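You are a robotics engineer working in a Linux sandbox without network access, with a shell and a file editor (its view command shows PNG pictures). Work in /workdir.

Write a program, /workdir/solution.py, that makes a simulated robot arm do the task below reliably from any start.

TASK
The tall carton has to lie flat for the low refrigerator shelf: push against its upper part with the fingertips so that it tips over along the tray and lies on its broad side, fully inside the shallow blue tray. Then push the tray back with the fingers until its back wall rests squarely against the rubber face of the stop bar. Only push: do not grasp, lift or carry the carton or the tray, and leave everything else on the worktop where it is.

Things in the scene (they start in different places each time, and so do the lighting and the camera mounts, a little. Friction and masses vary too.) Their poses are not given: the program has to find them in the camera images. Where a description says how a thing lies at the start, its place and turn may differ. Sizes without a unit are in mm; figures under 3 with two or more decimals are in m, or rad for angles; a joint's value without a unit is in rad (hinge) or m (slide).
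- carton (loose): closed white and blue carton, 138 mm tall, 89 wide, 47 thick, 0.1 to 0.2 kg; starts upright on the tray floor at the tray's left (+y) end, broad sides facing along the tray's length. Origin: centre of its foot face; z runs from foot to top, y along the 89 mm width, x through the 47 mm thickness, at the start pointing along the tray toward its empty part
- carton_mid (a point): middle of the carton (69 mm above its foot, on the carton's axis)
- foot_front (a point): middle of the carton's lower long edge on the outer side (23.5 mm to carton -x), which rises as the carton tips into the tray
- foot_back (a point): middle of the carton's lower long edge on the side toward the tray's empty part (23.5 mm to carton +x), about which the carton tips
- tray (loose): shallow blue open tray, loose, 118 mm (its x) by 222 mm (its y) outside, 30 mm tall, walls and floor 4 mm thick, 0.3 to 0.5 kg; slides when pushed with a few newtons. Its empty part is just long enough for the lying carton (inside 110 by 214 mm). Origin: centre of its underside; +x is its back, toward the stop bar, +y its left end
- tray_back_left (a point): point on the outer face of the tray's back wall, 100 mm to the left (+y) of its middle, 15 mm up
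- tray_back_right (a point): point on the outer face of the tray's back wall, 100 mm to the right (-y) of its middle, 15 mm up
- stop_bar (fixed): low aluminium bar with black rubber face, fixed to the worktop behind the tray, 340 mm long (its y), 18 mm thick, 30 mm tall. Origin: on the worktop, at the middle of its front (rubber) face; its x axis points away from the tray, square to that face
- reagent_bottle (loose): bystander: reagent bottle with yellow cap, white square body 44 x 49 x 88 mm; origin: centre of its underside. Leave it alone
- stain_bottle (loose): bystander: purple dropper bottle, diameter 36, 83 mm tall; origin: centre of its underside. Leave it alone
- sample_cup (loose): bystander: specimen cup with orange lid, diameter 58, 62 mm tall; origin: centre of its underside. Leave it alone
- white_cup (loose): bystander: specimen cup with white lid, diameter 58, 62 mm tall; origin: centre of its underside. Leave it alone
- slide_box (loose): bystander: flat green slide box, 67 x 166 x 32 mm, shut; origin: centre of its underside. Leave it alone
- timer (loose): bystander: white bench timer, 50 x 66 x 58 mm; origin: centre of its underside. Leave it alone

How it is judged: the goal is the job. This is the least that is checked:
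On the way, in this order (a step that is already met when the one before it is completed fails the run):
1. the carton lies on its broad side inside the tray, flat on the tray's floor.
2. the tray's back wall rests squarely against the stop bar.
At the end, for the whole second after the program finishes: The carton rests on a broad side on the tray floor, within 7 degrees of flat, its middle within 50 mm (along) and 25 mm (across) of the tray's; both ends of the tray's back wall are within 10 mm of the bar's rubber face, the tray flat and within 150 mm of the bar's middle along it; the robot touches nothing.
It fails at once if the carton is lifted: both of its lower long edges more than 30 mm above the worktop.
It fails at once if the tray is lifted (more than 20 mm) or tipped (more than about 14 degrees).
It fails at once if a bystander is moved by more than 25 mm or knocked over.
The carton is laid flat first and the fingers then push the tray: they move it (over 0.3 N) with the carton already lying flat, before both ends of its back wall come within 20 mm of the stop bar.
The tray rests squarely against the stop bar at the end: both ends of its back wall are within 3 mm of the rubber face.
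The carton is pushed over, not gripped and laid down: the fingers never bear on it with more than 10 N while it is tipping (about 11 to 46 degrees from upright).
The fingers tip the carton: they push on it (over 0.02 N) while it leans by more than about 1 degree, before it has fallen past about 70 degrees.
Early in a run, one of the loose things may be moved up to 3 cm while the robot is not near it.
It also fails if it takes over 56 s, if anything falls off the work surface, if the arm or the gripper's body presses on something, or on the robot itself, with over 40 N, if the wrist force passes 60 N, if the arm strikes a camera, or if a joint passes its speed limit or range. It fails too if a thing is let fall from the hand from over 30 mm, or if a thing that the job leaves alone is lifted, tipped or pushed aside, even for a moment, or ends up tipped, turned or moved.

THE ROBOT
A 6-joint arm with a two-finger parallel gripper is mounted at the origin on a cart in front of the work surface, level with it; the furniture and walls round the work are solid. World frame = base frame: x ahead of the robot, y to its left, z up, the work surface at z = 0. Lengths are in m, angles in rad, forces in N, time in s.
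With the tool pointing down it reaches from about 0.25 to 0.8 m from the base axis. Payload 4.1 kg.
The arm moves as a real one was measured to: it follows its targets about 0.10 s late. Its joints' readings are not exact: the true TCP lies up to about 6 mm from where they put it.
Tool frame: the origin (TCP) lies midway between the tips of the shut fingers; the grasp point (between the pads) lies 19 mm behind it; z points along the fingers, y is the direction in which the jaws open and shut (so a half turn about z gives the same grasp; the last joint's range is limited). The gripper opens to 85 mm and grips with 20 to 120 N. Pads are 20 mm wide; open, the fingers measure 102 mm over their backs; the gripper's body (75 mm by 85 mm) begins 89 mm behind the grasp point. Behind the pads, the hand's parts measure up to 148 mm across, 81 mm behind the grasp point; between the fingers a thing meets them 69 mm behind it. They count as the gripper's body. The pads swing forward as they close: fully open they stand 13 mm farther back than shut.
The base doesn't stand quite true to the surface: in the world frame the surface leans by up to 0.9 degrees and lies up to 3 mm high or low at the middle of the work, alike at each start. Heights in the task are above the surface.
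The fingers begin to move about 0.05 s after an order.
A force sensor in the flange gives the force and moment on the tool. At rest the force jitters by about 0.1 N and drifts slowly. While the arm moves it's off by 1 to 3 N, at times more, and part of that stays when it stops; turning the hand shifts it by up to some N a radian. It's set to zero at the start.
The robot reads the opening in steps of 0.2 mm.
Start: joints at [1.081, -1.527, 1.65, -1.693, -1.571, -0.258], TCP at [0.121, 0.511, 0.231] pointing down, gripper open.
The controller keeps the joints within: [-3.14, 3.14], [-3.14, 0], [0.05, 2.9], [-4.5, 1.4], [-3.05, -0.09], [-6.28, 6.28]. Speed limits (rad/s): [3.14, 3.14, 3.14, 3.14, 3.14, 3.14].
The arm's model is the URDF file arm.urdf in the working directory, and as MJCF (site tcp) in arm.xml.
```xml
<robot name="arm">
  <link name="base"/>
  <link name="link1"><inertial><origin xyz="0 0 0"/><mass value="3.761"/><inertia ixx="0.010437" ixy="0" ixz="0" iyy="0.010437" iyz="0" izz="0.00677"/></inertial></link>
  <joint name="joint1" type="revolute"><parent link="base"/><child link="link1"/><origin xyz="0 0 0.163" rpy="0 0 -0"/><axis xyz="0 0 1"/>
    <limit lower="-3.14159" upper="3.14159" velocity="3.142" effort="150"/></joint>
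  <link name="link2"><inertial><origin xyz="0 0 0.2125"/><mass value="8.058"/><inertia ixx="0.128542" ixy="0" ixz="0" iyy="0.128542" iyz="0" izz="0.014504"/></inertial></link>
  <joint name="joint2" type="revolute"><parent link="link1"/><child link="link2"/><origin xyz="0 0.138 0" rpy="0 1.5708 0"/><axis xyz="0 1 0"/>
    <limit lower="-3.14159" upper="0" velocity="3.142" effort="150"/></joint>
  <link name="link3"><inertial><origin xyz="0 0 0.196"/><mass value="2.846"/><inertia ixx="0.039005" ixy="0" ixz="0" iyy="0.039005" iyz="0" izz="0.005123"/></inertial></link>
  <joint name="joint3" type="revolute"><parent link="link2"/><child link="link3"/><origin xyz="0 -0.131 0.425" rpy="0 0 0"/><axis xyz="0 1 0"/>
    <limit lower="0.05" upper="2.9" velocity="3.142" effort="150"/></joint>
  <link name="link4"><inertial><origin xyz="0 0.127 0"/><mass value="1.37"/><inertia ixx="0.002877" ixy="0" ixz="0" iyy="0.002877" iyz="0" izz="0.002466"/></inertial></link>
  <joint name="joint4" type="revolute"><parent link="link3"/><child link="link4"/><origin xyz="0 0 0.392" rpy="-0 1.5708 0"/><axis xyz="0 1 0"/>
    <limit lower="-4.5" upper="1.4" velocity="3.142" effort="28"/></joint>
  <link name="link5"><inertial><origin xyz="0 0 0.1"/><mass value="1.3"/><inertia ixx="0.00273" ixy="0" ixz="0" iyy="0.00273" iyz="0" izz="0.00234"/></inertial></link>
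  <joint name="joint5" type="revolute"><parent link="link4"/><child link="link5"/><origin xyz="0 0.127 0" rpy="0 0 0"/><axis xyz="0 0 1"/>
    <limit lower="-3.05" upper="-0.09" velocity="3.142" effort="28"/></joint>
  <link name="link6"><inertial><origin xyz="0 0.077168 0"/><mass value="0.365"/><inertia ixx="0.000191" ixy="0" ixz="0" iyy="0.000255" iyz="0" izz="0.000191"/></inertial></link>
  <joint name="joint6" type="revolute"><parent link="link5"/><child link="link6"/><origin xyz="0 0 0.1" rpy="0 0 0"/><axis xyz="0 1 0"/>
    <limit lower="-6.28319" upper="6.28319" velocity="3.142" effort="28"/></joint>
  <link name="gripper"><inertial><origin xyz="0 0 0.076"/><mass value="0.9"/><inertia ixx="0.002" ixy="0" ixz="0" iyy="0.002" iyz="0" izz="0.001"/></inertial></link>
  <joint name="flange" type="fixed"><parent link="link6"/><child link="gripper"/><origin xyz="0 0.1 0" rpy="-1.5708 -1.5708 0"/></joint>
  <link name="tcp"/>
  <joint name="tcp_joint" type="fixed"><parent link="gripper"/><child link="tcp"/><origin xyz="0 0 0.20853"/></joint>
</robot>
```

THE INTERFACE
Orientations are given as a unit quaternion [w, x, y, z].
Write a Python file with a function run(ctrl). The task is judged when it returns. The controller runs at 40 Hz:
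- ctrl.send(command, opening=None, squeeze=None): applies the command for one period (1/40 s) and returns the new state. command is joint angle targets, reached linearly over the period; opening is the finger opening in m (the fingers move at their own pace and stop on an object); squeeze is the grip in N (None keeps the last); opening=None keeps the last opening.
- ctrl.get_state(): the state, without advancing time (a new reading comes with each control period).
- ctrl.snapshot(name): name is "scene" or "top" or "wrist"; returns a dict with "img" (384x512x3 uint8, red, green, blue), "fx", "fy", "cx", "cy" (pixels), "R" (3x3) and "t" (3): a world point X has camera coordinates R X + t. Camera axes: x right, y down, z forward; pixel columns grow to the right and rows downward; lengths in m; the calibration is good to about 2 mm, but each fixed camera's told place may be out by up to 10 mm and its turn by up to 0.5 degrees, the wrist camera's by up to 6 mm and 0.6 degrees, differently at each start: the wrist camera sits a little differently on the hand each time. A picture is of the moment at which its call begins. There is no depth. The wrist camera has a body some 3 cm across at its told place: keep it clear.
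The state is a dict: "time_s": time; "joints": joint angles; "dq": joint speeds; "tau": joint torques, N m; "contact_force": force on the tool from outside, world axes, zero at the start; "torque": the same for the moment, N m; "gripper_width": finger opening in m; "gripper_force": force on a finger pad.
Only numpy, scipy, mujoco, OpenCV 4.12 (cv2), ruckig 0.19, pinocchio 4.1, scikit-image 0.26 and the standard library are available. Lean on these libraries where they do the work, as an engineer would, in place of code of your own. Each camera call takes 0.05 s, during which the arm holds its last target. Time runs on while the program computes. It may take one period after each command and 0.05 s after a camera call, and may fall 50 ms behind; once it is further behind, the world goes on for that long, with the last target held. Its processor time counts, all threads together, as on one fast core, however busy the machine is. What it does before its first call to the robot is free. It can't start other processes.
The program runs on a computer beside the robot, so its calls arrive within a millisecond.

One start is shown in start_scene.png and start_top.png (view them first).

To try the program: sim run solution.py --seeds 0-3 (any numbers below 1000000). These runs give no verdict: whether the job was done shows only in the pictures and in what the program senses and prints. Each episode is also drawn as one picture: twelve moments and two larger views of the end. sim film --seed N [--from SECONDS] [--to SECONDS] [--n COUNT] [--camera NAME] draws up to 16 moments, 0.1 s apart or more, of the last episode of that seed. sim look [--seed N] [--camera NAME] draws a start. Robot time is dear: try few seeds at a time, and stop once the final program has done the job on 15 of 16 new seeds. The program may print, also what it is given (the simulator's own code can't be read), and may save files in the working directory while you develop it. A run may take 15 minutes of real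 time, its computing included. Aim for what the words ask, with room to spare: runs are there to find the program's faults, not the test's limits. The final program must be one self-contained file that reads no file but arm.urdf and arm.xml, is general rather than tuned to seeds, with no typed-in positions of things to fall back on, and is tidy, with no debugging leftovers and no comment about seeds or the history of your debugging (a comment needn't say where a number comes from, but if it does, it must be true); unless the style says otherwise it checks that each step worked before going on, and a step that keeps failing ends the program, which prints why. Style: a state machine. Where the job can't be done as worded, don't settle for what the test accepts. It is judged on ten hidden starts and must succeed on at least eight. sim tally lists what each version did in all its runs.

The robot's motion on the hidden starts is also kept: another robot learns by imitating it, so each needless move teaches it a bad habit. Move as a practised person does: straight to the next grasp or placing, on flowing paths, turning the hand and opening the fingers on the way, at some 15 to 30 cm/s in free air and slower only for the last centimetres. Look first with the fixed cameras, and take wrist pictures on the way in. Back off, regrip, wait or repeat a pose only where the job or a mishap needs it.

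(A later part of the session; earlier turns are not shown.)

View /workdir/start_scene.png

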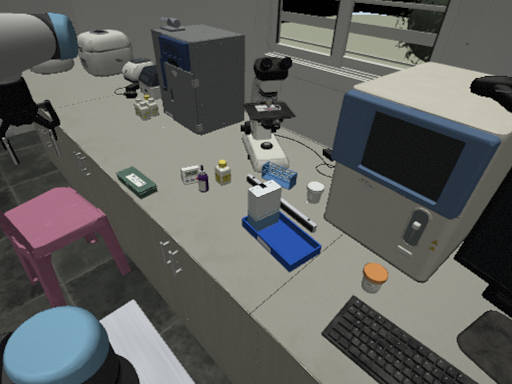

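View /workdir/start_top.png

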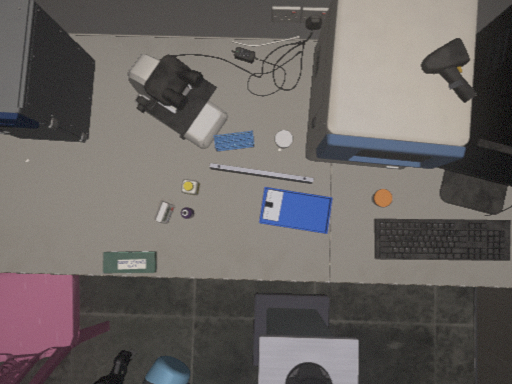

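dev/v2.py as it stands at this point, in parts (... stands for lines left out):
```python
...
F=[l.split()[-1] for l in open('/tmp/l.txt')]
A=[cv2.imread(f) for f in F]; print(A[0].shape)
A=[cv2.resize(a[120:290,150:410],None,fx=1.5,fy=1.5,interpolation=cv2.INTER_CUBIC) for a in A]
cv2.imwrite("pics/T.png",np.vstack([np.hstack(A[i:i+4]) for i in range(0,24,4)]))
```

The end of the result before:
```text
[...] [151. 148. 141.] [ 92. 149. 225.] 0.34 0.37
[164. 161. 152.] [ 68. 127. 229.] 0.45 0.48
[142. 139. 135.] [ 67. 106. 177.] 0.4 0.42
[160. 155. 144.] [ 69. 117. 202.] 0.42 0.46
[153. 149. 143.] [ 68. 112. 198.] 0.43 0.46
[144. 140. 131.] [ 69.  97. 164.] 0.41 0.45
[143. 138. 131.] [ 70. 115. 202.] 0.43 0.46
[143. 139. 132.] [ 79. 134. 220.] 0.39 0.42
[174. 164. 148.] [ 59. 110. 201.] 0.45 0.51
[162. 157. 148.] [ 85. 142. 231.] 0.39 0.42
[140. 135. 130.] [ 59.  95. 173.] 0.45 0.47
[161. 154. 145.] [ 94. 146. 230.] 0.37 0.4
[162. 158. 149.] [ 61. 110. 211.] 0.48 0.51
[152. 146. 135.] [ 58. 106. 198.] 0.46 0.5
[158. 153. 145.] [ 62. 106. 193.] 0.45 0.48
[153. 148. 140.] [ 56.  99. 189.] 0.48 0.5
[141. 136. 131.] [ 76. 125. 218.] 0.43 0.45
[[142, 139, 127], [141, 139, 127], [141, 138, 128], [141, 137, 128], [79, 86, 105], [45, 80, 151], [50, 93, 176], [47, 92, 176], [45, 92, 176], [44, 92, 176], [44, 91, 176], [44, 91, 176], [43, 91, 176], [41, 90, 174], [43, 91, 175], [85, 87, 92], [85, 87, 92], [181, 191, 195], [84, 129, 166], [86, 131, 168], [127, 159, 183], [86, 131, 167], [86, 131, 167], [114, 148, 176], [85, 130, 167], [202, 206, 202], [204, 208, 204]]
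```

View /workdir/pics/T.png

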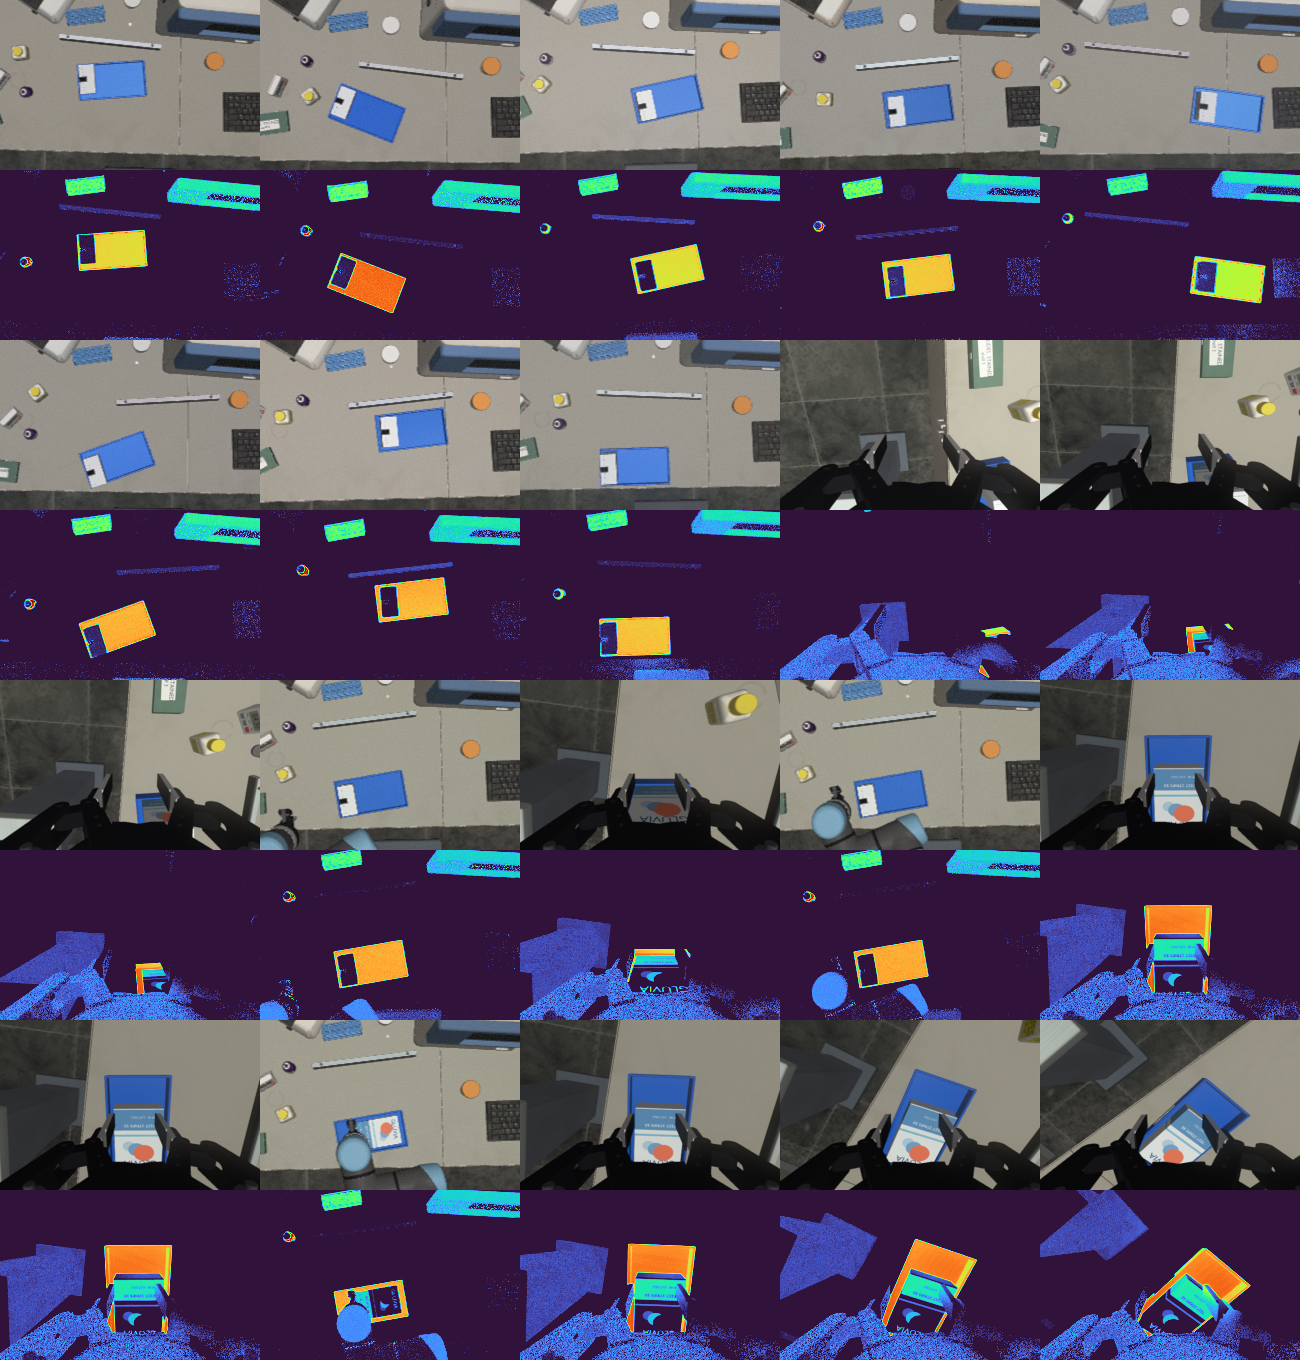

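```bash
cd /workdir; cat > solution.py <<'E'
"""Tip a carton over inside its tray, then push the tray squarely against the stop bar.

A state machine (see Job). The top camera finds the tray, the carton, the bar and the clutter;
the wrist camera, on the way in, places the tray in the arm's own frame. The tray is pushed
with two spread fingertips, which makes it follow the hand, and the force sensor ends the push.

A planar pose is (x, y, yaw). A hand pose is (x, y, z, heading, lean, opening): the point midway
between the fingertips, the direction in which the fingers push (square to the jaws' travel),
how far the tips lead the wrist, and the gap between the pads.
"""
from collections import deque, namedtuple
from enum import Enum, auto

import cv2
import mujoco
import numpy as np
from scipy.optimize import least_squares
from scipy.spatial.transform import Rotation
from skimage.measure import find_contours

# ---------------------------------------------------------------- things (m)
Box = namedtuple("Box", "half_x half_y bottom top")
WALL = 0.004
TRAY = Box(0.059, 0.111, 0.0, 0.030)
STANDING = Box(0.0445, 0.0235, WALL, WALL + 0.138)   # the carton, with axes as the tray's
LYING = Box(0.0445, 0.069, WALL, WALL + 0.047)
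BAR_LENGTH, BAR_THICKNESS, BAR_HEIGHT = 0.340, 0.018, 0.030
BACK_WALL_ENDS = np.array([[TRAY.half_x, 0.1], [TRAY.half_x, -0.1]])

# ---------------------------------------------------------------- hand
DT = 1 / 40
PAD_HALF = 0.010           # from a pad's middle to the edge that pushes
PAD_THICKNESS = 0.0085
FULL_OPEN = 0.085
OPEN_SETBACK = 0.013       # the tips stand this much farther back when fully open
NARROW_OPEN = 0.055        # both fingers meet the carton, and both fit inside the tray

FREE_SPEED, DIP_SPEED, PUSH_SPEED, TIP_SPEED, DOCK_SPEED = 0.27, 0.15, 0.11, 0.075, 0.018
TURN_RATE = 1.9
BUMP_FORCE, TIP_FORCE, JAM_FORCE, DOCK_FORCE = 10.0, 7.0, 20.0, 11.0

TIP_HEIGHT = 0.118         # where the fingertips meet the standing carton
TIP_LEAN = np.radians(12)
TIP_ANGLE = np.radians(28)  # the carton falls by itself beyond 19 degrees
PUSH_HEIGHT = 0.016
CLEAR_HEIGHT = 0.080       # over the lying carton
STANDOFF = 0.014
DOCK_ZONE = 0.013          # the last stretch before the bar, covered slowly

# ---------------------------------------------------------------- pushing
MAX_SLANT = np.radians(20)           # travel off the wall's normal that finger friction holds
FRICTION_RADII = np.array([0.07, 0.125])   # tray's friction torque over friction force: bounds
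MAX_HAND_SHIFT = 0.035               # of the hand along the front wall
WELL_BACKED = 0.045                  # offset along the bar that leaves the whole wall on it
MAX_OFFSET = 0.120
CLEARANCE = 0.020
SQUARE_GAP = 0.003
MAX_TRIES = 3


class GiveUp(Exception):
    """The job cannot be carried on; the message says why."""


# ================================================================ planar geometry
def place(pose, points):
    """Points (n, 2) in the frame of pose (..., 3), in the outer frame: (..., n, 2)."""
    pose, points = np.asarray(pose, float), np.atleast_2d(points)
    c, s = np.cos(pose[..., 2:]), np.sin(pose[..., 2:])
    x, y = points[:, 0], points[:, 1]
    return np.stack([pose[..., :1] + c * x - s * y, pose[..., 1:2] + s * x + c * y], -1)


def compose(frame, pose):
    """A pose (or n poses) given in frame, in the outer frame."""
    pose = np.asarray(pose, float)
    xy = place(frame, pose[..., :2]).reshape(pose[..., :2].shape)
    return np.concatenate([xy, pose[..., 2:] + frame[2]], -1)


def inverse(pose):
    return np.r_[-place((0, 0, -pose[2]), pose[:2])[0], -pose[2]]


def relative(frame, pose):
    return compose(inverse(frame), pose)


def corners(box):
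    return np.array([[1, 1], [-1, 1], [-1, -1], [1, -1]]) * [box.half_x, box.half_y]


def arcs(start, direction, length, turn, samples=7):
    """Paths (n, samples, 3) from start, travelling at a fixed direction in the body's frame."""
    u = np.linspace(0, 1, samples)
    x, y, yaw = np.atleast_2d(start).T[..., None]
    swept = turn[:, None] * u
    chord = length[:, None] * u * np.sinc(swept / (2 * np.pi))
    bearing = yaw + direction[:, None] + swept / 2
    return np.stack([x + chord * np.cos(bearing), y + chord * np.sin(bearing), yaw + swept], -1)


def enclosing_rectangle(points):
    """Pose (long side along y), width and length of the smallest rectangle round points."""
    centre, (width, length), angle = cv2.minAreaRect((points * 1000).astype(np.float32))
    if width > length:
        width, length, angle = length, width, angle + 90
    yaw = np.radians((angle + 90) % 180 - 90)
    return np.r_[np.array(centre) / 1000, yaw], width / 1000, length / 1000


def outside_distance(polygon, points):
    """Signed distance of points from a convex polygon in cv2.convexHull's order."""
    edges = np.roll(polygon, -1, 0) - polygon
    normals = edges[:, ::-1] * [1, -1] / np.linalg.norm(edges, axis=1, keepdims=True)
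    return (points @ normals.T - (polygon * normals).sum(1)).max(1)


def convex_hull(points):
    return points[cv2.convexHull(points.astype(np.float32), returnPoints=False)[:, 0]]


def grow(mask, pixels):
    return cv2.dilate(mask.astype(np.uint8), np.ones((2 * pixels + 1,) * 2, np.uint8)) > 0


# ================================================================ vision
class View:
    """One picture with its calibration; `hidden` marks where the robot is in the way."""

    def __init__(self, shot):
        self.image = shot["img"]
        self.R, self.t = np.asarray(shot["R"]), np.asarray(shot["t"])
        self.focal = np.array([shot["fx"], shot["fy"]])
        self.centre = np.array([shot["cx"], shot["cy"]])
        self.eye = -self.R.T @ self.t
        self.hidden = np.zeros(self.image.shape[:2], bool)

    def project(self, xy, z):
        cam = np.c_[xy, np.broadcast_to(z, len(xy))] @ self.R.T + self.t
        return cam[:, :2] / cam[:, 2:] * self.focal + self.centre

    def unproject(self, pixels, z):
        rays = np.c_[(pixels - self.centre) / self.focal, np.ones(len(pixels))] @ self.R
        return self.eye[:2] + rays[:, :2] * (z - self.eye[2]) / rays[:, 2:]

    def silhouette(self, box, pose, lift=0.0):
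        xy = np.tile(place(pose, corners(box)), (2, 1))
        return convex_hull(self.project(xy, np.repeat([box.bottom, box.top], 4) + lift))

    def cover(self, box, pose, margin=0.0):
        """Mask of the pixels that the box, widened by margin, covers."""
        box = box._replace(half_x=box.half_x + margin, half_y=box.half_y + margin)
        mask = np.zeros(self.hidden.shape, np.uint8)
        return cv2.fillConvexPoly(mask, np.rint(self.silhouette(box, pose)).astype(np.int32), 1) > 0

    def hide_arm(self, skeleton, radius=0.08):
        pixels = np.rint(self.project(skeleton[:, :2], skeleton[:, 2])).astype(int).tolist()
        widths = 2 * radius * self.focal[0] / (skeleton @ self.R[2] + self.t[2])
        mask = np.zeros(self.hidden.shape, np.uint8)
        for a, b, width in zip(pixels, pixels[1:], np.maximum(widths[1:], widths[:-1])):
            cv2.line(mask, a, b, 1, int(width))
        self.hidden = mask > 0

    def hide_fingers(self):
        self.hidden = grow(cv2.inRange(self.image, (0, 0, 0), (32, 32, 32)), 3)

    def blueness(self):
        """High on the tray, about half that on the carton's band, zero on grey and purple."""
        red, green, blue = cv2.split(self.image.astype(np.float32))
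        return (blue - np.maximum(green, 2 * red - green - 10)) / (blue + 10)


class TrayOutline:
    """The edges of the tray's blue in one view, from which tray and carton are located."""
    EDGE_LEVEL = 0.72      # share of the tray's blueness at which its edge is drawn
    EDGE_INSET = 0.35      # px by which that lies inside the true edge

    def __init__(self, view, guess, slack):
        self.view = view
        self.blue = np.zeros_like(view.hidden)
        self.points = np.zeros((0, 2))
        blueness = view.blueness()
        near = view.cover(TRAY, guess, slack)
        sure = near & (blueness > 0.27) & (view.image[..., 2] > 45)
        if sure.sum() < 150:
            return
        level = np.percentile(blueness[sure], 60)
        _, labels = cv2.connectedComponents((blueness > self.EDGE_LEVEL * level).astype(np.uint8))
        votes = np.bincount(labels[sure & (blueness > 0.9 * level)])
        sizes = np.bincount(labels.ravel())[:len(votes)]
        self.blue = np.isin(labels, np.flatnonzero((votes > 20) & (votes > 0.25 * sizes)))
        if not self.blue.any():
            return
        region = grow(self.blue, 1)
        x, y, w, h = cv2.boundingRect(region.astype(np.uint8))
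        patch = np.where(region, blueness, 0)[y:y + h, x:x + w]
        lines = [c for c in find_contours(patch, self.EDGE_LEVEL * level) if len(c) > 15]
        if lines:
            points = np.vstack(lines)[::2, ::-1] + [x, y]
            col, row = np.rint(points).astype(int).T
            self.points = points[~view.hidden[row, col]]

    def _fit(self, residual, start, spread, scales):
        """Minimise pixel residuals, ignoring ever more those of edges that are not the box's."""
        step = np.zeros(len(start))
        for scale in scales:
            def cost(step):
                r = residual(start + step * spread)
                # blue on the wrong side of an edge is an error; missing blue may be an occlusion
                return np.r_[np.where(r > 0, scale * np.arcsinh(r / scale), scale * np.tanh(r / scale)), step]
            step = least_squares(cost, step, method="lm", xtol=1e-3, ftol=1e-3, max_nfev=40).x
        return start + step * spread

    def tray(self, guess):
        """The tray's pose and the worktop's height under it, or None if too little is seen."""
        if len(self.points) < 40:
            return None
        points = self.points[outside_distance(convex_hull(self.points), self.points) > -1.5]

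        def residual(p):
            return outside_distance(self.view.silhouette(TRAY, p[:3], p[3]), points) + self.EDGE_INSET

        fit = self._fit(residual, np.r_[guess, 0], np.array([0.02, 0.02, 0.05, 0.0005]), (6, 1))
        error = residual(fit)
        on_edge = np.abs(error) < 1.2
        local = place(inverse(fit[:3]), self.view.unproject(points[on_edge], TRAY.top / 2))
        enough = on_edge.sum() >= 35 and np.ptp(local, axis=0).min() > 0.015
        return (fit[:3], fit[3]) if enough and (error > 2.5).mean() < 0.05 else None

    def carton(self, box, tray, lift, offsets):
        """The carton's pose in the tray's frame, tried from several offsets along it, or None."""
        if not len(self.points):
            return None
        points = self.points[outside_distance(self.view.silhouette(TRAY, tray, lift), self.points) < -1.2]
        if len(points) < 15:
            return None

        def residual(p):
            outline = self.view.silhouette(box, compose(tray, p), lift)
            return self.EDGE_INSET - outside_distance(outline, points)

        start = min(((0, y, 0) for y in offsets), key=lambda p: np.abs(residual(p)).clip(0, 6).sum())
        fit = self._fit(residual, np.array(start, float), np.array([0.01, 0.02, 0.03]), (3, 0.7))
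        body = self.view.cover(box, compose(tray, fit), -0.004) & ~self.view.hidden
        on_edge = (np.abs(residual(fit)) < 1.2).sum()
        matches = on_edge >= max(15, 0.3 * len(points)) and body.any() and self.blue[body].mean() < 0.12
        return fit if matches else None


def find_tray(view):
    """Rough pose of the blue patch that has the tray's size, or None."""
    mask = (view.blueness() > 0.22).astype(np.uint8)
    best, best_error = None, 0.035
    for contour in cv2.findContours(mask, cv2.RETR_EXTERNAL, cv2.CHAIN_APPROX_NONE)[0]:
        if len(contour) > 60:
            pose, width, length = enclosing_rectangle(view.unproject(contour[:, 0], TRAY.top))
            error = abs(width - 2 * TRAY.half_x) + abs(length - 2 * TRAY.half_y)
            if error < best_error:
                best, best_error = pose, error
    return best


def worktop_colour(view, tray):
    ring = view.cover(TRAY, tray, 0.10) & ~view.cover(TRAY, tray, 0.01) & ~view.hidden
    return np.median(view.image[ring], axis=0)


def find_bar(view, tray):
    """Pose of the bar: a thin dark strip of its length, with the worktop in front; or None."""
    grey = view.image.astype(np.float32).mean(2) / worktop_colour(view, tray).mean()
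    dark = cv2.morphologyEx(grey, cv2.MORPH_BLACKHAT, np.ones((5, 1), np.uint8)) > 0.2
    dark = cv2.morphologyEx(dark.astype(np.uint8), cv2.MORPH_OPEN, np.ones((1, 3), np.uint8))
    dark = cv2.morphologyEx(dark, cv2.MORPH_CLOSE, np.ones((1, 5), np.uint8))
    along = np.linspace(-0.15, 0.15, 61)
    across = np.linspace(-0.016, 0.016, 65)
    grid = np.stack(np.meshgrid(across, along), -1).reshape(-1, 2)
    best, best_error = None, 0.04
    for contour in cv2.findContours(dark, cv2.RETR_LIST, cv2.CHAIN_APPROX_NONE)[0]:
        if len(contour) < 100:
            continue
        pose, width, length = enclosing_rectangle(view.unproject(contour[:, 0], BAR_HEIGHT / 2))
        error = abs(length - BAR_LENGTH)
        if error > best_error or width > 0.025 or relative(tray, pose)[0] < -0.1:
            continue
        pixels = view.project(place(pose, grid), 0.0).astype(np.float32)
        profiles = cv2.remap(grey, pixels.reshape(len(along), -1, 2), None, cv2.INTER_LINEAR)
        front = np.median(profiles[:, :6])
        if abs(front - 1) > 0.2:
            continue
        halfway = (front + profiles.min(1, keepdims=True)) / 2
        foot = across[np.argmax(profiles < halfway, axis=1)]
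        line = least_squares(lambda p: p[0] - p[1] * along - foot, (0, 0), loss="cauchy", f_scale=0.001).x
        best, best_error = compose(pose, (line[0], 0, line[1])), error
    return best


class Clutter:
    """Map, in the bar's frame, of what the top camera shows to be other than bare worktop."""
    CELL = 0.003
    ORIGIN = np.array([-0.48, -0.66])
    SHAPE = (240, 440)

    def __init__(self, bar):
        self.bar = bar
        self.cells = np.indices(self.SHAPE).reshape(2, -1).T * self.CELL + self.ORIGIN
        self.taken = np.zeros(self.SHAPE, bool)
        self.distance = None

    def update(self, view, tray):
        """Take over all that this view shows; where the arm is in the way, keep what was known."""
        ratio = view.image.astype(np.float32) / worktop_colour(view, tray).astype(np.float32)
        odd = ~cv2.inRange(ratio, (0.8,) * 3, (1.2,) * 3)
        odd = cv2.morphologyEx(odd, cv2.MORPH_OPEN, np.ones((3, 3), np.uint8)) > 0
        bar = Box(BAR_THICKNESS / 2, BAR_LENGTH / 2, 0.0, BAR_HEIGHT)
        odd &= ~view.cover(bar, compose(self.bar, (bar.half_x, 0, 0)), 0.008)
        odd &= ~view.cover(TRAY._replace(top=STANDING.top), tray, 0.006)
        pixels = view.project(place(self.bar, self.cells), 0.0).astype(np.float32).reshape(*self.SHAPE, 2)
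        odd, hidden = (cv2.remap(m.astype(np.uint8), pixels, None, cv2.INTER_NEAREST) > 0
                       for m in (odd, view.hidden))
        self.taken = np.where(hidden, self.taken, odd)
        self.distance = cv2.distanceTransform((~self.taken).astype(np.uint8), cv2.DIST_L2, 3) * self.CELL

    def room(self, points):
        """Distance from each point (..., 2) to the nearest clutter."""
        index = np.rint((points - self.ORIGIN) / self.CELL).astype(int).clip(0, np.subtract(self.SHAPE, 1))
        return self.distance[index[..., 0], index[..., 1]]


# ================================================================ planning, in the bar's frame
# A stroke is the tray's path and the place of the fingers in the tray's frame, which they keep.
Stroke = namedtuple("Stroke", "path grip heading opening")
TRAY_RIM = np.vstack([np.linspace(a, b, 6, endpoint=False)
                      for a, b in zip(corners(TRAY), np.roll(corners(TRAY), -1, 0))])


def finger_reach(opening):
    """How far from the hand's middle the two fingers bear."""
    return (opening + PAD_THICKNESS) / 2


def crowding(room):
    """How far each path, given its rim's room (n, samples, points), eats into the clearance."""
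    return (np.minimum(CLEARANCE, room[:, :1]) - room).max((1, 2))


def home_strokes(starts, clutter, slants):
    """For each start, the best push on the front wall that arrives square: costs, paths, shifts."""
    count = len(starts)
    starts, slant = np.repeat(starts, len(slants), 0), np.tile(slants, count)
    turn = -starts[:, 2]
    advance = np.maximum(-TRAY.half_x - 0.005 - starts[:, 0], 0.002)
    length = advance / (np.cos(slant - turn / 2) * np.sinc(turn / (2 * np.pi)))
    paths = arcs(starts, slant, length, turn)
    # where along the wall the fingers' force must act for the tray to follow
    lever = -TRAY.half_x * np.tan(slant)[:, None] - (turn / length / np.cos(slant))[:, None] * FRICTION_RADII ** 2
    shift = lever.mean(1).clip(-MAX_HAND_SHIFT, MAX_HAND_SHIFT)
    lag = np.abs(lever - shift[:, None]).max(1) - 0.8 * finger_reach(FULL_OPEN)
    offset = np.abs(paths[:, -1, 1])
    past_bar = place(starts, corners(TRAY))[..., 0].max(1) > 0.003
    cost = ((offset - WELL_BACKED).clip(0) + 0.3 * lag.clip(0) + 0.015 * np.abs(slant) + 0.02 * offset
            + 6 * crowding(clutter.room(place(paths[:, ::2], TRAY_RIM))) + past_bar + (offset > MAX_OFFSET))
    best = cost.reshape(count, -1).argmin(1) + np.arange(count) * len(slants)
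    return cost[best], paths[best], shift[best]


def plan_home(tray, clutter):
    """The push to the bar and its cost; a cost of 1 or more means that it cannot do the job."""
    cost, path, shift = (a[0] for a in home_strokes(tray[None], clutter, np.linspace(-1, 1, 21) * MAX_SLANT))
    return Stroke(path, (-TRAY.half_x - PAD_HALF, shift), 0.0, FULL_OPEN), cost


def plan_sideways(tray, clutter, sense, contact, opening):
    """The best push along the tray (sense +1: leftward), bearing at y = contact; cost to the bar."""
    length, slant, bend = (a.ravel() for a in np.meshgrid(
        np.arange(0.03, abs(tray[1]) + 0.05, 0.02), np.linspace(-1, 1, 5) * 0.75 * MAX_SLANT, np.linspace(-3, 3, 7)))
    lever = (bend[:, None] * FRICTION_RADII ** 2 + contact * np.sin(slant)[:, None]) / np.cos(slant)[:, None]
    follows = np.abs(lever).max(1) < 0.75 * finger_reach(opening)
    length, slant, bend = length[follows], slant[follows], bend[follows]
    paths = arcs(tray, sense * (np.pi / 2 - slant), length, bend * length)
    rim = place(paths, TRAY_RIM)
    from_bar = np.hypot((-rim[..., 0]).clip(0), (np.abs(rim[..., 1]) - BAR_LENGTH / 2).clip(0))
    cost = (0.025 + 0.08 * length + 0.01 * np.abs(slant) + 0.001 * np.abs(bend)
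            + 6 * crowding(np.minimum(clutter.room(rim), from_bar - 0.010))
            + home_strokes(paths[:, -1], clutter, np.linspace(-1, 1, 5) * 0.5 * MAX_SLANT)[0])
    best = cost.argmin()
    return Stroke(paths[best], (0.0, contact - sense * PAD_HALF), -np.pi / 2, opening), cost[best]


# ================================================================ the arm
class Hand:
    """Leads the hand along straight legs; a smoothing window joins them into a flowing path."""
    WINDOW = np.hanning(16)[1:-1] / np.hanning(16).sum()
    DOWN = np.diag([-1.0, 1.0, -1.0])

    def __init__(self, ctrl, model):
        self.ctrl, self.model, self.data = ctrl, model, mujoco.MjData(model)
        self.state = ctrl.get_state()
        self.joints = np.array(self.state["joints"])
        position, axes = self._tcp(self.joints)
        opening = min(self.state["gripper_width"], FULL_OPEN)
        tips = position - axes[:, 2] * self._setback(opening)
        self.aim = np.r_[tips, np.arctan2(-axes[1, 0], -axes[0, 0]), 0.0, opening]
        self.trail = deque([self.aim] * len(self.WINDOW), len(self.WINDOW))
        self.forces = deque([self.state["contact_force"]], 8)
        self.rest_force = self.state["contact_force"]
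        self.owed = 0

    @staticmethod
    def _setback(opening):
        return OPEN_SETBACK * (opening / FULL_OPEN) ** 2

    def _tcp(self, joints):
        self.data.qpos[:] = joints
        mujoco.mj_kinematics(self.model, self.data)
        return self.data.site_xpos[0].copy(), self.data.site_xmat[0].reshape(3, 3).copy()

    def _solve(self, pose):
        axes = Rotation.from_euler("ZY", [pose[3], -pose[4]]).as_matrix() @ self.DOWN
        target = pose[:3] + axes[:, 2] * self._setback(pose[5])
        joints, jacobian = self.joints, np.zeros((6, 6))
        for _ in range(3):
            position, now = self._tcp(joints)
            mujoco.mj_comPos(self.model, self.data)
            mujoco.mj_jacSite(self.model, self.data, jacobian[:3], jacobian[3:], 0)
            error = np.r_[target - position, Rotation.from_matrix(axes @ now.T).as_rotvec()]
            joints = joints + np.linalg.solve(jacobian, error)
        low, high = self.model.jnt_range.T
        if np.any(joints < low) or np.any(joints > high) or np.abs(joints - self.joints).max() > 0.15:
            raise GiveUp("the hand's path leaves the arm's reach")
        return joints

    def _send(self):
        pose = self.WINDOW @ np.array(self.trail)
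        self.joints = self._solve(pose)
        self.state = self.ctrl.send(self.joints, opening=pose[5])
        self.forces.append(self.state["contact_force"])

    def tare(self):
        self.rest_force = np.mean(self.forces, axis=0)

    def load(self):
        return np.linalg.norm(self.state["contact_force"] - self.rest_force)

    def move(self, poses, speed, limit=BUMP_FORCE):
        """Pass through the poses. Stops short and returns False if the force passes limit."""
        poses = np.vstack([self.aim, poses])
        legs = np.diff(poses, axis=0)
        times = np.r_[0, np.cumsum(np.maximum(np.linalg.norm(legs[:, :3], axis=1) / speed,
                                              np.abs(legs[:, 3]) / TURN_RATE) + 1e-6)]
        ticks = np.linspace(0, times[-1], max(1, round(times[-1] / DT)) + 1)[1:]
        for self.aim in np.column_stack([np.interp(ticks, times, column) for column in poses.T]):
            self.trail.append(self.aim)
            if self.owed:
                self.owed -= 1
                continue
            self._send()
            if self.load() > limit:
                self.halt()
                return False
        return True

    def settle(self, limit=np.inf):
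        """Let the hand run out to its aim; returns False if the force passes limit first."""
        self.owed = 0
        for _ in range(len(self.WINDOW)):
            self.trail.append(self.aim)
            self._send()
            if self.load() > limit:
                self.halt()
                return False
        return True

    def halt(self):
        """Drop the rest of the path and hold the hand where it is."""
        position, axes = self._tcp(self.state["joints"])
        pose = self.WINDOW @ np.array(self.trail)
        self.aim = np.r_[position - axes[:, 2] * self._setback(pose[5]), pose[3:]]
        self.trail.extend([self.aim] * len(self.WINDOW))

    def look(self, camera):
        """Take a picture; on the move, the time it takes is partly made up afterwards."""
        view = View(self.ctrl.snapshot(camera))
        if camera == "wrist":
            view.hide_fingers()
        else:
            tcp, _ = self._tcp(self.state["joints"])
            view.hide_arm(np.vstack([self.data.xpos[2:], tcp]))
        self.owed = int(not np.allclose(self.trail[-1], self.trail[0]))
        return view


# ================================================================ the job
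class Step(Enum):
    SURVEY = auto()
    APPROACH = auto()
    TIP = auto()
    CHECK_CARTON = auto()
    SEAT_CARTON = auto()
    CHOOSE_PUSH = auto()
    PUSH_SIDEWAYS = auto()
    PUSH_HOME = auto()
    CHECK_RESULT = auto()
    DONE = auto()


class Job:
    """Each step is a method that returns the next step."""

    def __init__(self, hand):
        self.hand = hand
        self.tray = None            # pose in the arm's frame
        self.carton = None          # pose in the tray's frame
        self.bar_seen = None        # pose in the top camera's frame
        self.top_frame = np.zeros(3)   # the top camera's frame in the arm's: its calibration error
        self.lift = 0.0             # the worktop's height in the arm's frame
        self.clutter = None
        self.stroke = None
        self.tray_is_fresh = True
        self.trouble = "it did not succeed"

    def run(self):
        step, tries = Step.SURVEY, dict.fromkeys(Step, 0)
        while step is not Step.DONE:
            tries[step] += 1
            if tries[step] > MAX_TRIES and step is not Step.CHOOSE_PUSH:
                raise GiveUp(f"{step.name} was tried {MAX_TRIES} times: {self.trouble}")
            step = getattr(self, step.name.lower())()

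    def retry(self, step, trouble):
        print(f"{trouble}; going to {step.name}")
        self.trouble = trouble
        return step

    # ------------------------------------------------------------ helpers
    @property
    def bar(self):
        return compose(self.top_frame, self.bar_seen)

    def pose_at(self, frame, x, y, z, heading=-np.pi / 2, lean=0.0, opening=NARROW_OPEN):
        """A hand pose given in a planar frame, at a height above the worktop."""
        x, y, heading = compose(frame, (x, y, heading))
        return np.array([x, y, z + self.lift, heading, lean, opening])

    def stroke_pose(self, stroke, tray, z, back=(0.0, 0.0)):
        x, y = np.add(stroke.grip, back)
        return self.pose_at(tray, x, y, z, stroke.heading, opening=stroke.opening)

    def rise(self, back=(0.0, 0.0), height=CLEAR_HEIGHT):
        """Ease off by back (in the tray's frame) and lift the fingers clear."""
        pose = self.hand.aim.copy()
        pose[:2] += place((0, 0, self.tray[2]), back)[0]
        pose[2] += 0.004
        self.hand.move(pose, PUSH_SPEED, np.inf)
        pose[2] = max(pose[2], height + self.lift)
        self.hand.move(pose, FREE_SPEED, np.inf)

    def tray_from_top(self, view, slack):
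        """The tray's outline and its pose in the top camera's frame (None if it is not seen)."""
        guess = relative(self.top_frame, self.tray)
        outline = TrayOutline(view, guess, slack)
        found = outline.tray(guess)
        return outline, found[0] if found else None

    def tray_from_wrist(self, slack):
        """Place the tray from a wrist picture; returns its outline, or None if it is not seen."""
        outline = TrayOutline(self.hand.look("wrist"), self.tray, slack)
        found = outline.tray(self.tray)
        if not found:
            return None
        self.tray, self.lift = found
        self.tray_is_fresh = True
        return outline

    @staticmethod
    def standing_carton(outline, tray, lift=0.0):
        return outline.carton(STANDING, tray, lift, np.arange(0.0, 0.086, 0.006))

    @staticmethod
    def lying_carton(outline, tray, lift=0.0):
        return outline.carton(LYING, tray, lift, np.arange(-0.066, 0.04, 0.006))

    def carton_overlap(self):
        """How far the lying carton reaches over the tray's inner walls, across and along."""
        reach = np.abs(place(self.carton, corners(LYING))).max(0)
        return reach - [TRAY.half_x - WALL, TRAY.half_y - WALL]

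    # ------------------------------------------------------------ steps
    def survey(self):
        view = self.hand.look("top")
        self.tray = find_tray(view)
        if self.tray is None:
            return self.retry(Step.SURVEY, "the tray is not in the top picture")
        outline, tray = self.tray_from_top(view, 0.01)
        if tray is None:
            return self.retry(Step.SURVEY, "the tray's outline is unclear")
        self.tray = tray
        self.carton = self.standing_carton(outline, tray)
        self.bar_seen = find_bar(view, tray)
        if self.carton is None or self.bar_seen is None:
            return self.retry(Step.SURVEY, "the standing carton or the stop bar is not found")
        self.clutter = Clutter(self.bar_seen)
        self.clutter.update(view, tray)
        return Step.APPROACH

    def approach(self):
        """Fly in behind the carton, looking again from above and then from the wrist."""
        hand = self.hand

        def behind_carton(distance, height):
            return self.pose_at(compose(self.tray, self.carton), 0, STANDING.half_y + distance, height, lean=TIP_LEAN)

        lookout = behind_carton(0.135, 0.185)
        lookout[5] = FULL_OPEN
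        arrived = hand.move(lookout, FREE_SPEED)
        outline, seen = self.tray_from_top(hand.look("top"), 0.04)
        if seen is not None:
            self.tray = compose(self.top_frame, seen)
            carton = self.standing_carton(outline, seen)
            self.carton = self.carton if carton is None else carton
        seen = relative(self.top_frame, self.tray)
        if not (arrived and hand.move(behind_carton(0.075, 0.150), 0.18)):
            raise GiveUp("the hand met something on its way to the carton")
        if self.tray_from_wrist(0.04) is None:
            return self.retry(Step.APPROACH, "the wrist camera does not see the tray")
        self.top_frame = compose(self.tray, inverse(seen))
        return Step.TIP

    def tip(self):
        """Push the carton's upper part along the arc on which it turns about its far lower edge."""
        frame = compose(self.tray, self.carton)
        angle = np.linspace(0, TIP_ANGLE, 5)
        depth, height = 2 * STANDING.half_y, TIP_HEIGHT - WALL
        ys = depth * np.cos(angle) - height * np.sin(angle) - STANDING.half_y + PAD_HALF
        zs = depth * np.sin(angle) + height * np.cos(angle) + WALL
        self.hand.move(self.pose_at(frame, 0, ys[0] + STANDOFF, zs[0], lean=TIP_LEAN), DIP_SPEED)
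        self.hand.tare()
        arc = [self.pose_at(frame, 0, y, z, lean=TIP_LEAN) for y, z in zip(ys, zs)]
        if not self.hand.move(arc, TIP_SPEED, TIP_FORCE):
            self.rise((0, 0.04), 0.16)
            return self.retry(Step.APPROACH, "the carton resists the push")
        self.hand.settle()
        return Step.CHECK_CARTON

    def check_carton(self):
        top = self.hand.look("top")
        outline = self.tray_from_wrist(0.02)
        carton = outline and self.lying_carton(outline, self.tray, self.lift)
        if carton is None:
            self.hand.settle()
            return self.retry(Step.CHECK_CARTON, "the carton is not seen lying in the tray")
        self.carton = carton
        self.clutter.update(top, relative(self.top_frame, self.tray))
        if self.carton_overlap().max() > 0.003:
            return self.retry(Step.SEAT_CARTON, "the carton rests on the tray's rim")
        return Step.CHOOSE_PUSH

    def seat_carton(self):
        raise GiveUp("seat")

    def sideways_option(self, tray):
        """Leftward the fingers bear inside the left wall, in the space the carton has left; rightward
        outside it or, if there is no room for them there, on the lying carton's foot."""
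        if tray[1] < 0:
            return plan_sideways(tray, self.clutter, 1, TRAY.half_y - WALL, NARROW_OPEN)
        fingers = np.c_[np.linspace(-0.05, 0.05, 7), np.full(7, TRAY.half_y + STANDOFF + PAD_HALF)]
        if self.clutter.room(place(tray, fingers)).min() > PAD_HALF + CLEARANCE:
            return plan_sideways(tray, self.clutter, -1, TRAY.half_y, FULL_OPEN)
        return plan_sideways(tray, self.clutter, -1, 2 * LYING.half_y - TRAY.half_y + WALL, NARROW_OPEN)

    def choose_push(self):
        """Push straight home if that ends well on the bar; otherwise line the tray up first."""
        tray = relative(self.bar, self.tray)
        home, home_cost = plan_home(tray, self.clutter)
        side, side_cost = self.sideways_option(tray) if home_cost > 0.025 else (None, np.inf)
        if min(home_cost, side_cost) >= 1:
            raise GiveUp("no push brings the tray to the bar")
        self.stroke = side if side_cost < home_cost else home
        return Step.PUSH_SIDEWAYS if side_cost < home_cost else Step.PUSH_HOME

    def push_sideways(self):
        hand, stroke = self.hand, self.stroke
        path = compose(self.bar, stroke.path)
        leftward = stroke.path[-1, 1] > stroke.path[0, 1]
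        entry = stroke.grip[1] + STANDOFF
        if stroke.grip[1] < TRAY.half_y:
            entry = (self.carton[1] + LYING.half_y + TRAY.half_y - WALL) / 2
        back = (0, entry - stroke.grip[1])
        hand.move(self.stroke_pose(stroke, self.tray, CLEAR_HEIGHT, back), FREE_SPEED)
        hand.tare()
        pushed = (hand.move(self.stroke_pose(stroke, self.tray, PUSH_HEIGHT, back), DIP_SPEED)
                  and hand.move([self.stroke_pose(stroke, p, PUSH_HEIGHT) for p in path], PUSH_SPEED, JAM_FORCE))
        self.tray = compose(hand.aim[[0, 1, 3]], inverse(np.r_[stroke.grip, stroke.heading])) if pushed else self.tray
        self.tray_is_fresh = False
        self.rise((0, -0.012 if leftward else 0.012))
        if not pushed:
            self.hand.settle()
            return self.retry(Step.CHECK_CARTON, "the sideways push was blocked")
        self.stroke, _ = plan_home(relative(self.bar, self.tray), self.clutter)
        return Step.PUSH_HOME

    def push_home(self):
        """Swing round to the front wall and push until the bar stops the tray."""
        hand, back = self.hand, (-STANDOFF, 0)
        if not self.tray_is_fresh:
            above = self.stroke_pose(self.stroke, self.tray, CLEAR_HEIGHT, back)
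            hand.move(hand.aim + 0.6 * (above - hand.aim), FREE_SPEED)
            if self.tray_from_wrist(0.04) is None:
                hand.settle()
                return self.retry(Step.PUSH_HOME, "the wrist camera does not see the tray")
            self.stroke, cost = plan_home(relative(self.bar, self.tray), self.clutter)
            if cost > 0.06:
                return self.retry(Step.CHOOSE_PUSH, "the tray is not lined up with the bar")
        stroke = self.stroke
        hand.move(self.stroke_pose(stroke, self.tray, CLEAR_HEIGHT, (-STANDOFF - 0.008, 0)), FREE_SPEED)
        if not hand.move(self.stroke_pose(stroke, self.tray, PUSH_HEIGHT, back), DIP_SPEED):
            self.rise((-0.01, 0))
            self.tray_is_fresh = False
            return self.retry(Step.PUSH_HOME, "the fingers met something on their way down")
        hand.tare()
        beyond = np.r_[-TRAY.half_x + 0.015, stroke.path[-1, 1], 0]
        path = np.vstack([stroke.path, beyond])
        slow_from = max(-TRAY.half_x - DOCK_ZONE, path[0, 0])
        gate = [np.interp(slow_from, path[:, 0], column) for column in path.T]
        quick, slow = ([self.stroke_pose(stroke, p, PUSH_HEIGHT) for p in compose(self.bar, part)] for part in (
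            np.vstack([path[path[:, 0] < slow_from], gate]), path[path[:, 0] > slow_from]))
        if hand.move(quick, PUSH_SPEED, JAM_FORCE) and hand.move(slow, DOCK_SPEED, DOCK_FORCE):
            hand.settle(DOCK_FORCE)
        self.tray = compose(hand.aim[[0, 1, 3]], inverse(np.r_[stroke.grip, stroke.heading]))
        self.rise((-0.022, 0), 0.06)
        hand.settle()
        return Step.CHECK_RESULT

    def check_result(self):
        outline, seen = self.tray_from_top(self.hand.look("top"), 0.04)
        carton = None if seen is None else self.lying_carton(outline, seen)
        if carton is None:
            return self.retry(Step.CHECK_RESULT, "the top camera does not show the carton lying in the tray")
        self.tray, self.carton = compose(self.top_frame, seen), carton
        tray = relative(self.bar_seen, seen)
        gaps = -place(tray, BACK_WALL_ENDS)[:, 0]
        report = (f"back wall {gaps[0] * 1000:.1f} and {gaps[1] * 1000:.1f} mm from the bar, "
                  f"{tray[1] * 1000:.0f} mm from its middle")
        if gaps.max() > SQUARE_GAP or abs(tray[1]) > MAX_OFFSET:
            return self.retry(Step.CHOOSE_PUSH, report)
        print(f"done: carton flat, {report}")
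        return Step.DONE


def run(ctrl):
    model = mujoco.MjModel.from_xml_path("arm.xml")
    hand = Hand(ctrl, model)
    try:
        Job(hand).run()
    except GiveUp as reason:
        print(f"stopped: {reason}")
E
cat > dev/t1.py <<'E'
import sys,pickle,glob,time,numpy as np,cv2
sys.path.insert(0,'.');from solution import *
np.set_printoptions(precision=1,suppress=True,linewidth=200)
U=np.array([1e3,1e3,57.3])
shots=[pickle.load(open(f"data/s{i}.pkl","rb"))["top"] for i in range(8)]+[pickle.load(open(f,"rb"))[0] for f in sorted(glob.glob("data/e2*"))]
A=[]
for s in shots:
    t0=time.process_time();v=View(s);g=find_tray(v);o=TrayOutline(v,g,.01);tr,l=o.tray(g);t1=time.process_time()
    c=Job.standing_carton(o,tr);t2=time.process_time();b=find_bar(v,tr);t3=time.process_time();C=Clutter(b);C.update(v,tr);t4=time.process_time()
    j=Job(None);j.clutter=C;j.tray=tr;j.bar_seen=b;st=j.choose_push();t5=time.process_time()
    print(tr*U,"%.1f"%(l*1e3),None if c is None else c*U,b*U,relative(b,tr)*U,st.name,j.stroke.path[-1]*U,np.array(j.stroke.grip)*1e3,np.diff([t0,t1,t2,t3,t4,t5])*1e3)
    im=cv2.resize(s["img"],None,fx=2,fy=2,interpolation=cv2.INTER_CUBIC)[...,::-1].copy()
    def P(p,col): cv2.polylines(im,[np.rint((p*2+.5)*16).astype(np.int32)],True,col,1,cv2.LINE_AA,4)
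    for x,y in (v.project(place(b,C.cells[C.taken.ravel()]),0)*2).astype(int):
        if 0<=y<768 and 0<=x<1024: im[y,x]=(255,0,255)
    P(v.silhouette(TRAY,tr),(0,255,0));P(v.project(place(b,[[0,.17],[0,-.17]]),0),(0,0,255))
    if c is not None:P(v.silhouette(STANDING,compose(tr,c)),(0,0,255))
    P(v.silhouette(TRAY,compose(b,j.stroke.path[-1])),(0,255,255))
    A.append(im[240:580,300:800])
cv2.imwrite("pics/T.png",np.vstack([np.hstack(A[i:i+4]) for i in range(0,16,4)]))
E
OMP_NUM_THREADS=1 python3 dev/t1.py
```

View /workdir/pics/T.png

```text
[493.8 244.7   7.1] 0.0 [ 1.2 80.7 -1.1] [665.9 157.2  -7. ] [-181.5   65.9   14.1] PUSH_HOME [-64.   43.2   0. ] [-69.  35.] [90.  67.1 52.2 69.3  1.5]
[435.1 185.2   8.7] -0.0 [-1.1 72.9  0.2] [664.7 200.6   6.2] [-229.9    9.3    2.6] PUSH_HOME [-64.  13.   0.] [-69.    2.8] [73.4 30.7 31.4 89.9  2.4]
[561.9  91.3 -17. ] 0.0 [-1.8 77.1 -1.1] [693.  153.5  -5.7] [-124.3  -74.9  -11.3] PUSH_HOME [-64.  -61.7   0. ] [-69. -35.] [108.1  74.6  57.5  43.4   5. ]
[569.8  66.1  -3.7] 0.1 [ 3.7 73.8 -0.1] [672.9 134.9   1.2] [-104.6  -66.6   -5. ] PUSH_HOME [-64.  -53.8   0. ] [-69. -35.] [66.7 21.1 28.5 43.6  1.9]
[467.4  14.2 -28. ] -0.0 [ 5.4 75.5 -0.7] [643.5  72.   -6.1] [-169.   -76.2  -21.9] PUSH_SIDEWAYS [-153.5   32.5   -9.3] [ 0. 97.] [62.3 79.  49.8 59.6 18.9]
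[448.7 159.5  -3.8] 0.1 [-7.2 79.  -0.7] [677.9  57.1  -3.3] [-234.8   89.    -0.5] PUSH_HOME [-64.   39.2   0. ] [-69.   16.4] [76.6 30.8 38.7 82.5  3.7]
[455.7 178.4   2.3] 0.1 [ 2.3 75.   0.8] [549.7 133.4  -1.4] [-95.1  42.7   3.7] PUSH_HOME [-64.   43.7   0. ] [-69.   21.3] [109.5  52.7  69.9  56.1   2.6]
[532.6 200.9   0.2] 0.1 [ 3.7 76.5 -1. ] [682.8 124.7  -3.4] [-154.5   67.2    3.6] PUSH_HOME [-64.   40.9   0. ] [-69.   26.4] [123.4  86.3  48.3  99.4   4.4]
[567.7 174.9   5.5] 0.0 [ 6.7 79.2  0. ] [686.2 185.8  -4.7] [-117.2  -20.5   10.1] PUSH_HOME [-64.  -28.9   0. ] [-69.  35.] [116.5  66.7  54.   45.8   1.7]
[472.6 196.2 -20.7] 0.0 [ 6.1 78.3 -0.1] [600.5  54.4  -6.4] [-142.8  126.7  -14.4] PUSH_HOME [-64.   86.2   0. ] [-69.   -9.4] [67.3 26.5 28.3 61.2  1.9]
[494.6  46.4  10.5] 0.0 [-1.4 77.2 -0.2] [650.3 118.6  -5. ] [-148.9  -85.4   15.5] PUSH_HOME [-64.  -44.5   0. ] [-69.   11.7] [53.6 20.2 23.6 63.7  1.4]
[485.7  81.3   5.3] 0.1 [-4.6 75.6 -0.4] [618.4 110.3   3.9] [-134.4  -19.9    1.4] PUSH_HOME [-64.  -19.1   0. ] [-69.    3.7] [59.3 22.6 44.3 85.6  5.6]
[472.3 -53.4  -8.2] 0.2 [ 0.3 78.5  1.2] [656.7 238.1  -6.1] [-152.3 -309.5   -2.1] PUSH_SIDEWAYS [-114.1  -82.7   -2.1] [ 0. 97.] [96.3 59.4 55.1 80.7 61.1]
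[446.3 176.8  20.1] 0.1 [-7.5 77.3 -1. ] [632.2  12.    3.7] [-175.   176.4   16.5] PUSH_SIDEWAYS [-106.6   43.1    7.9] [ 0. 41.] [73.3 21.3 24.5 56.1 29.2]
[547.5  62.1   5.6] 0.1 [ 0.1 76.1 -1.1] [634.5  93.6   5.3] [-89.5 -23.3   0.3] PUSH_HOME [-64.  -15.9   0. ] [-69. -15.] [103.2  70.1  67.3  67.    5. ]
[414.9 185.3   0.7] 0.0 [ 3.1 81.2  1.1] [636.7 137.   -3.3] [-224.2   35.3    4. ] PUSH_HOME [-64.   40.9   0. ] [-69.    4.5] [52.6 29.1 31.4 63.8  2.6]
```

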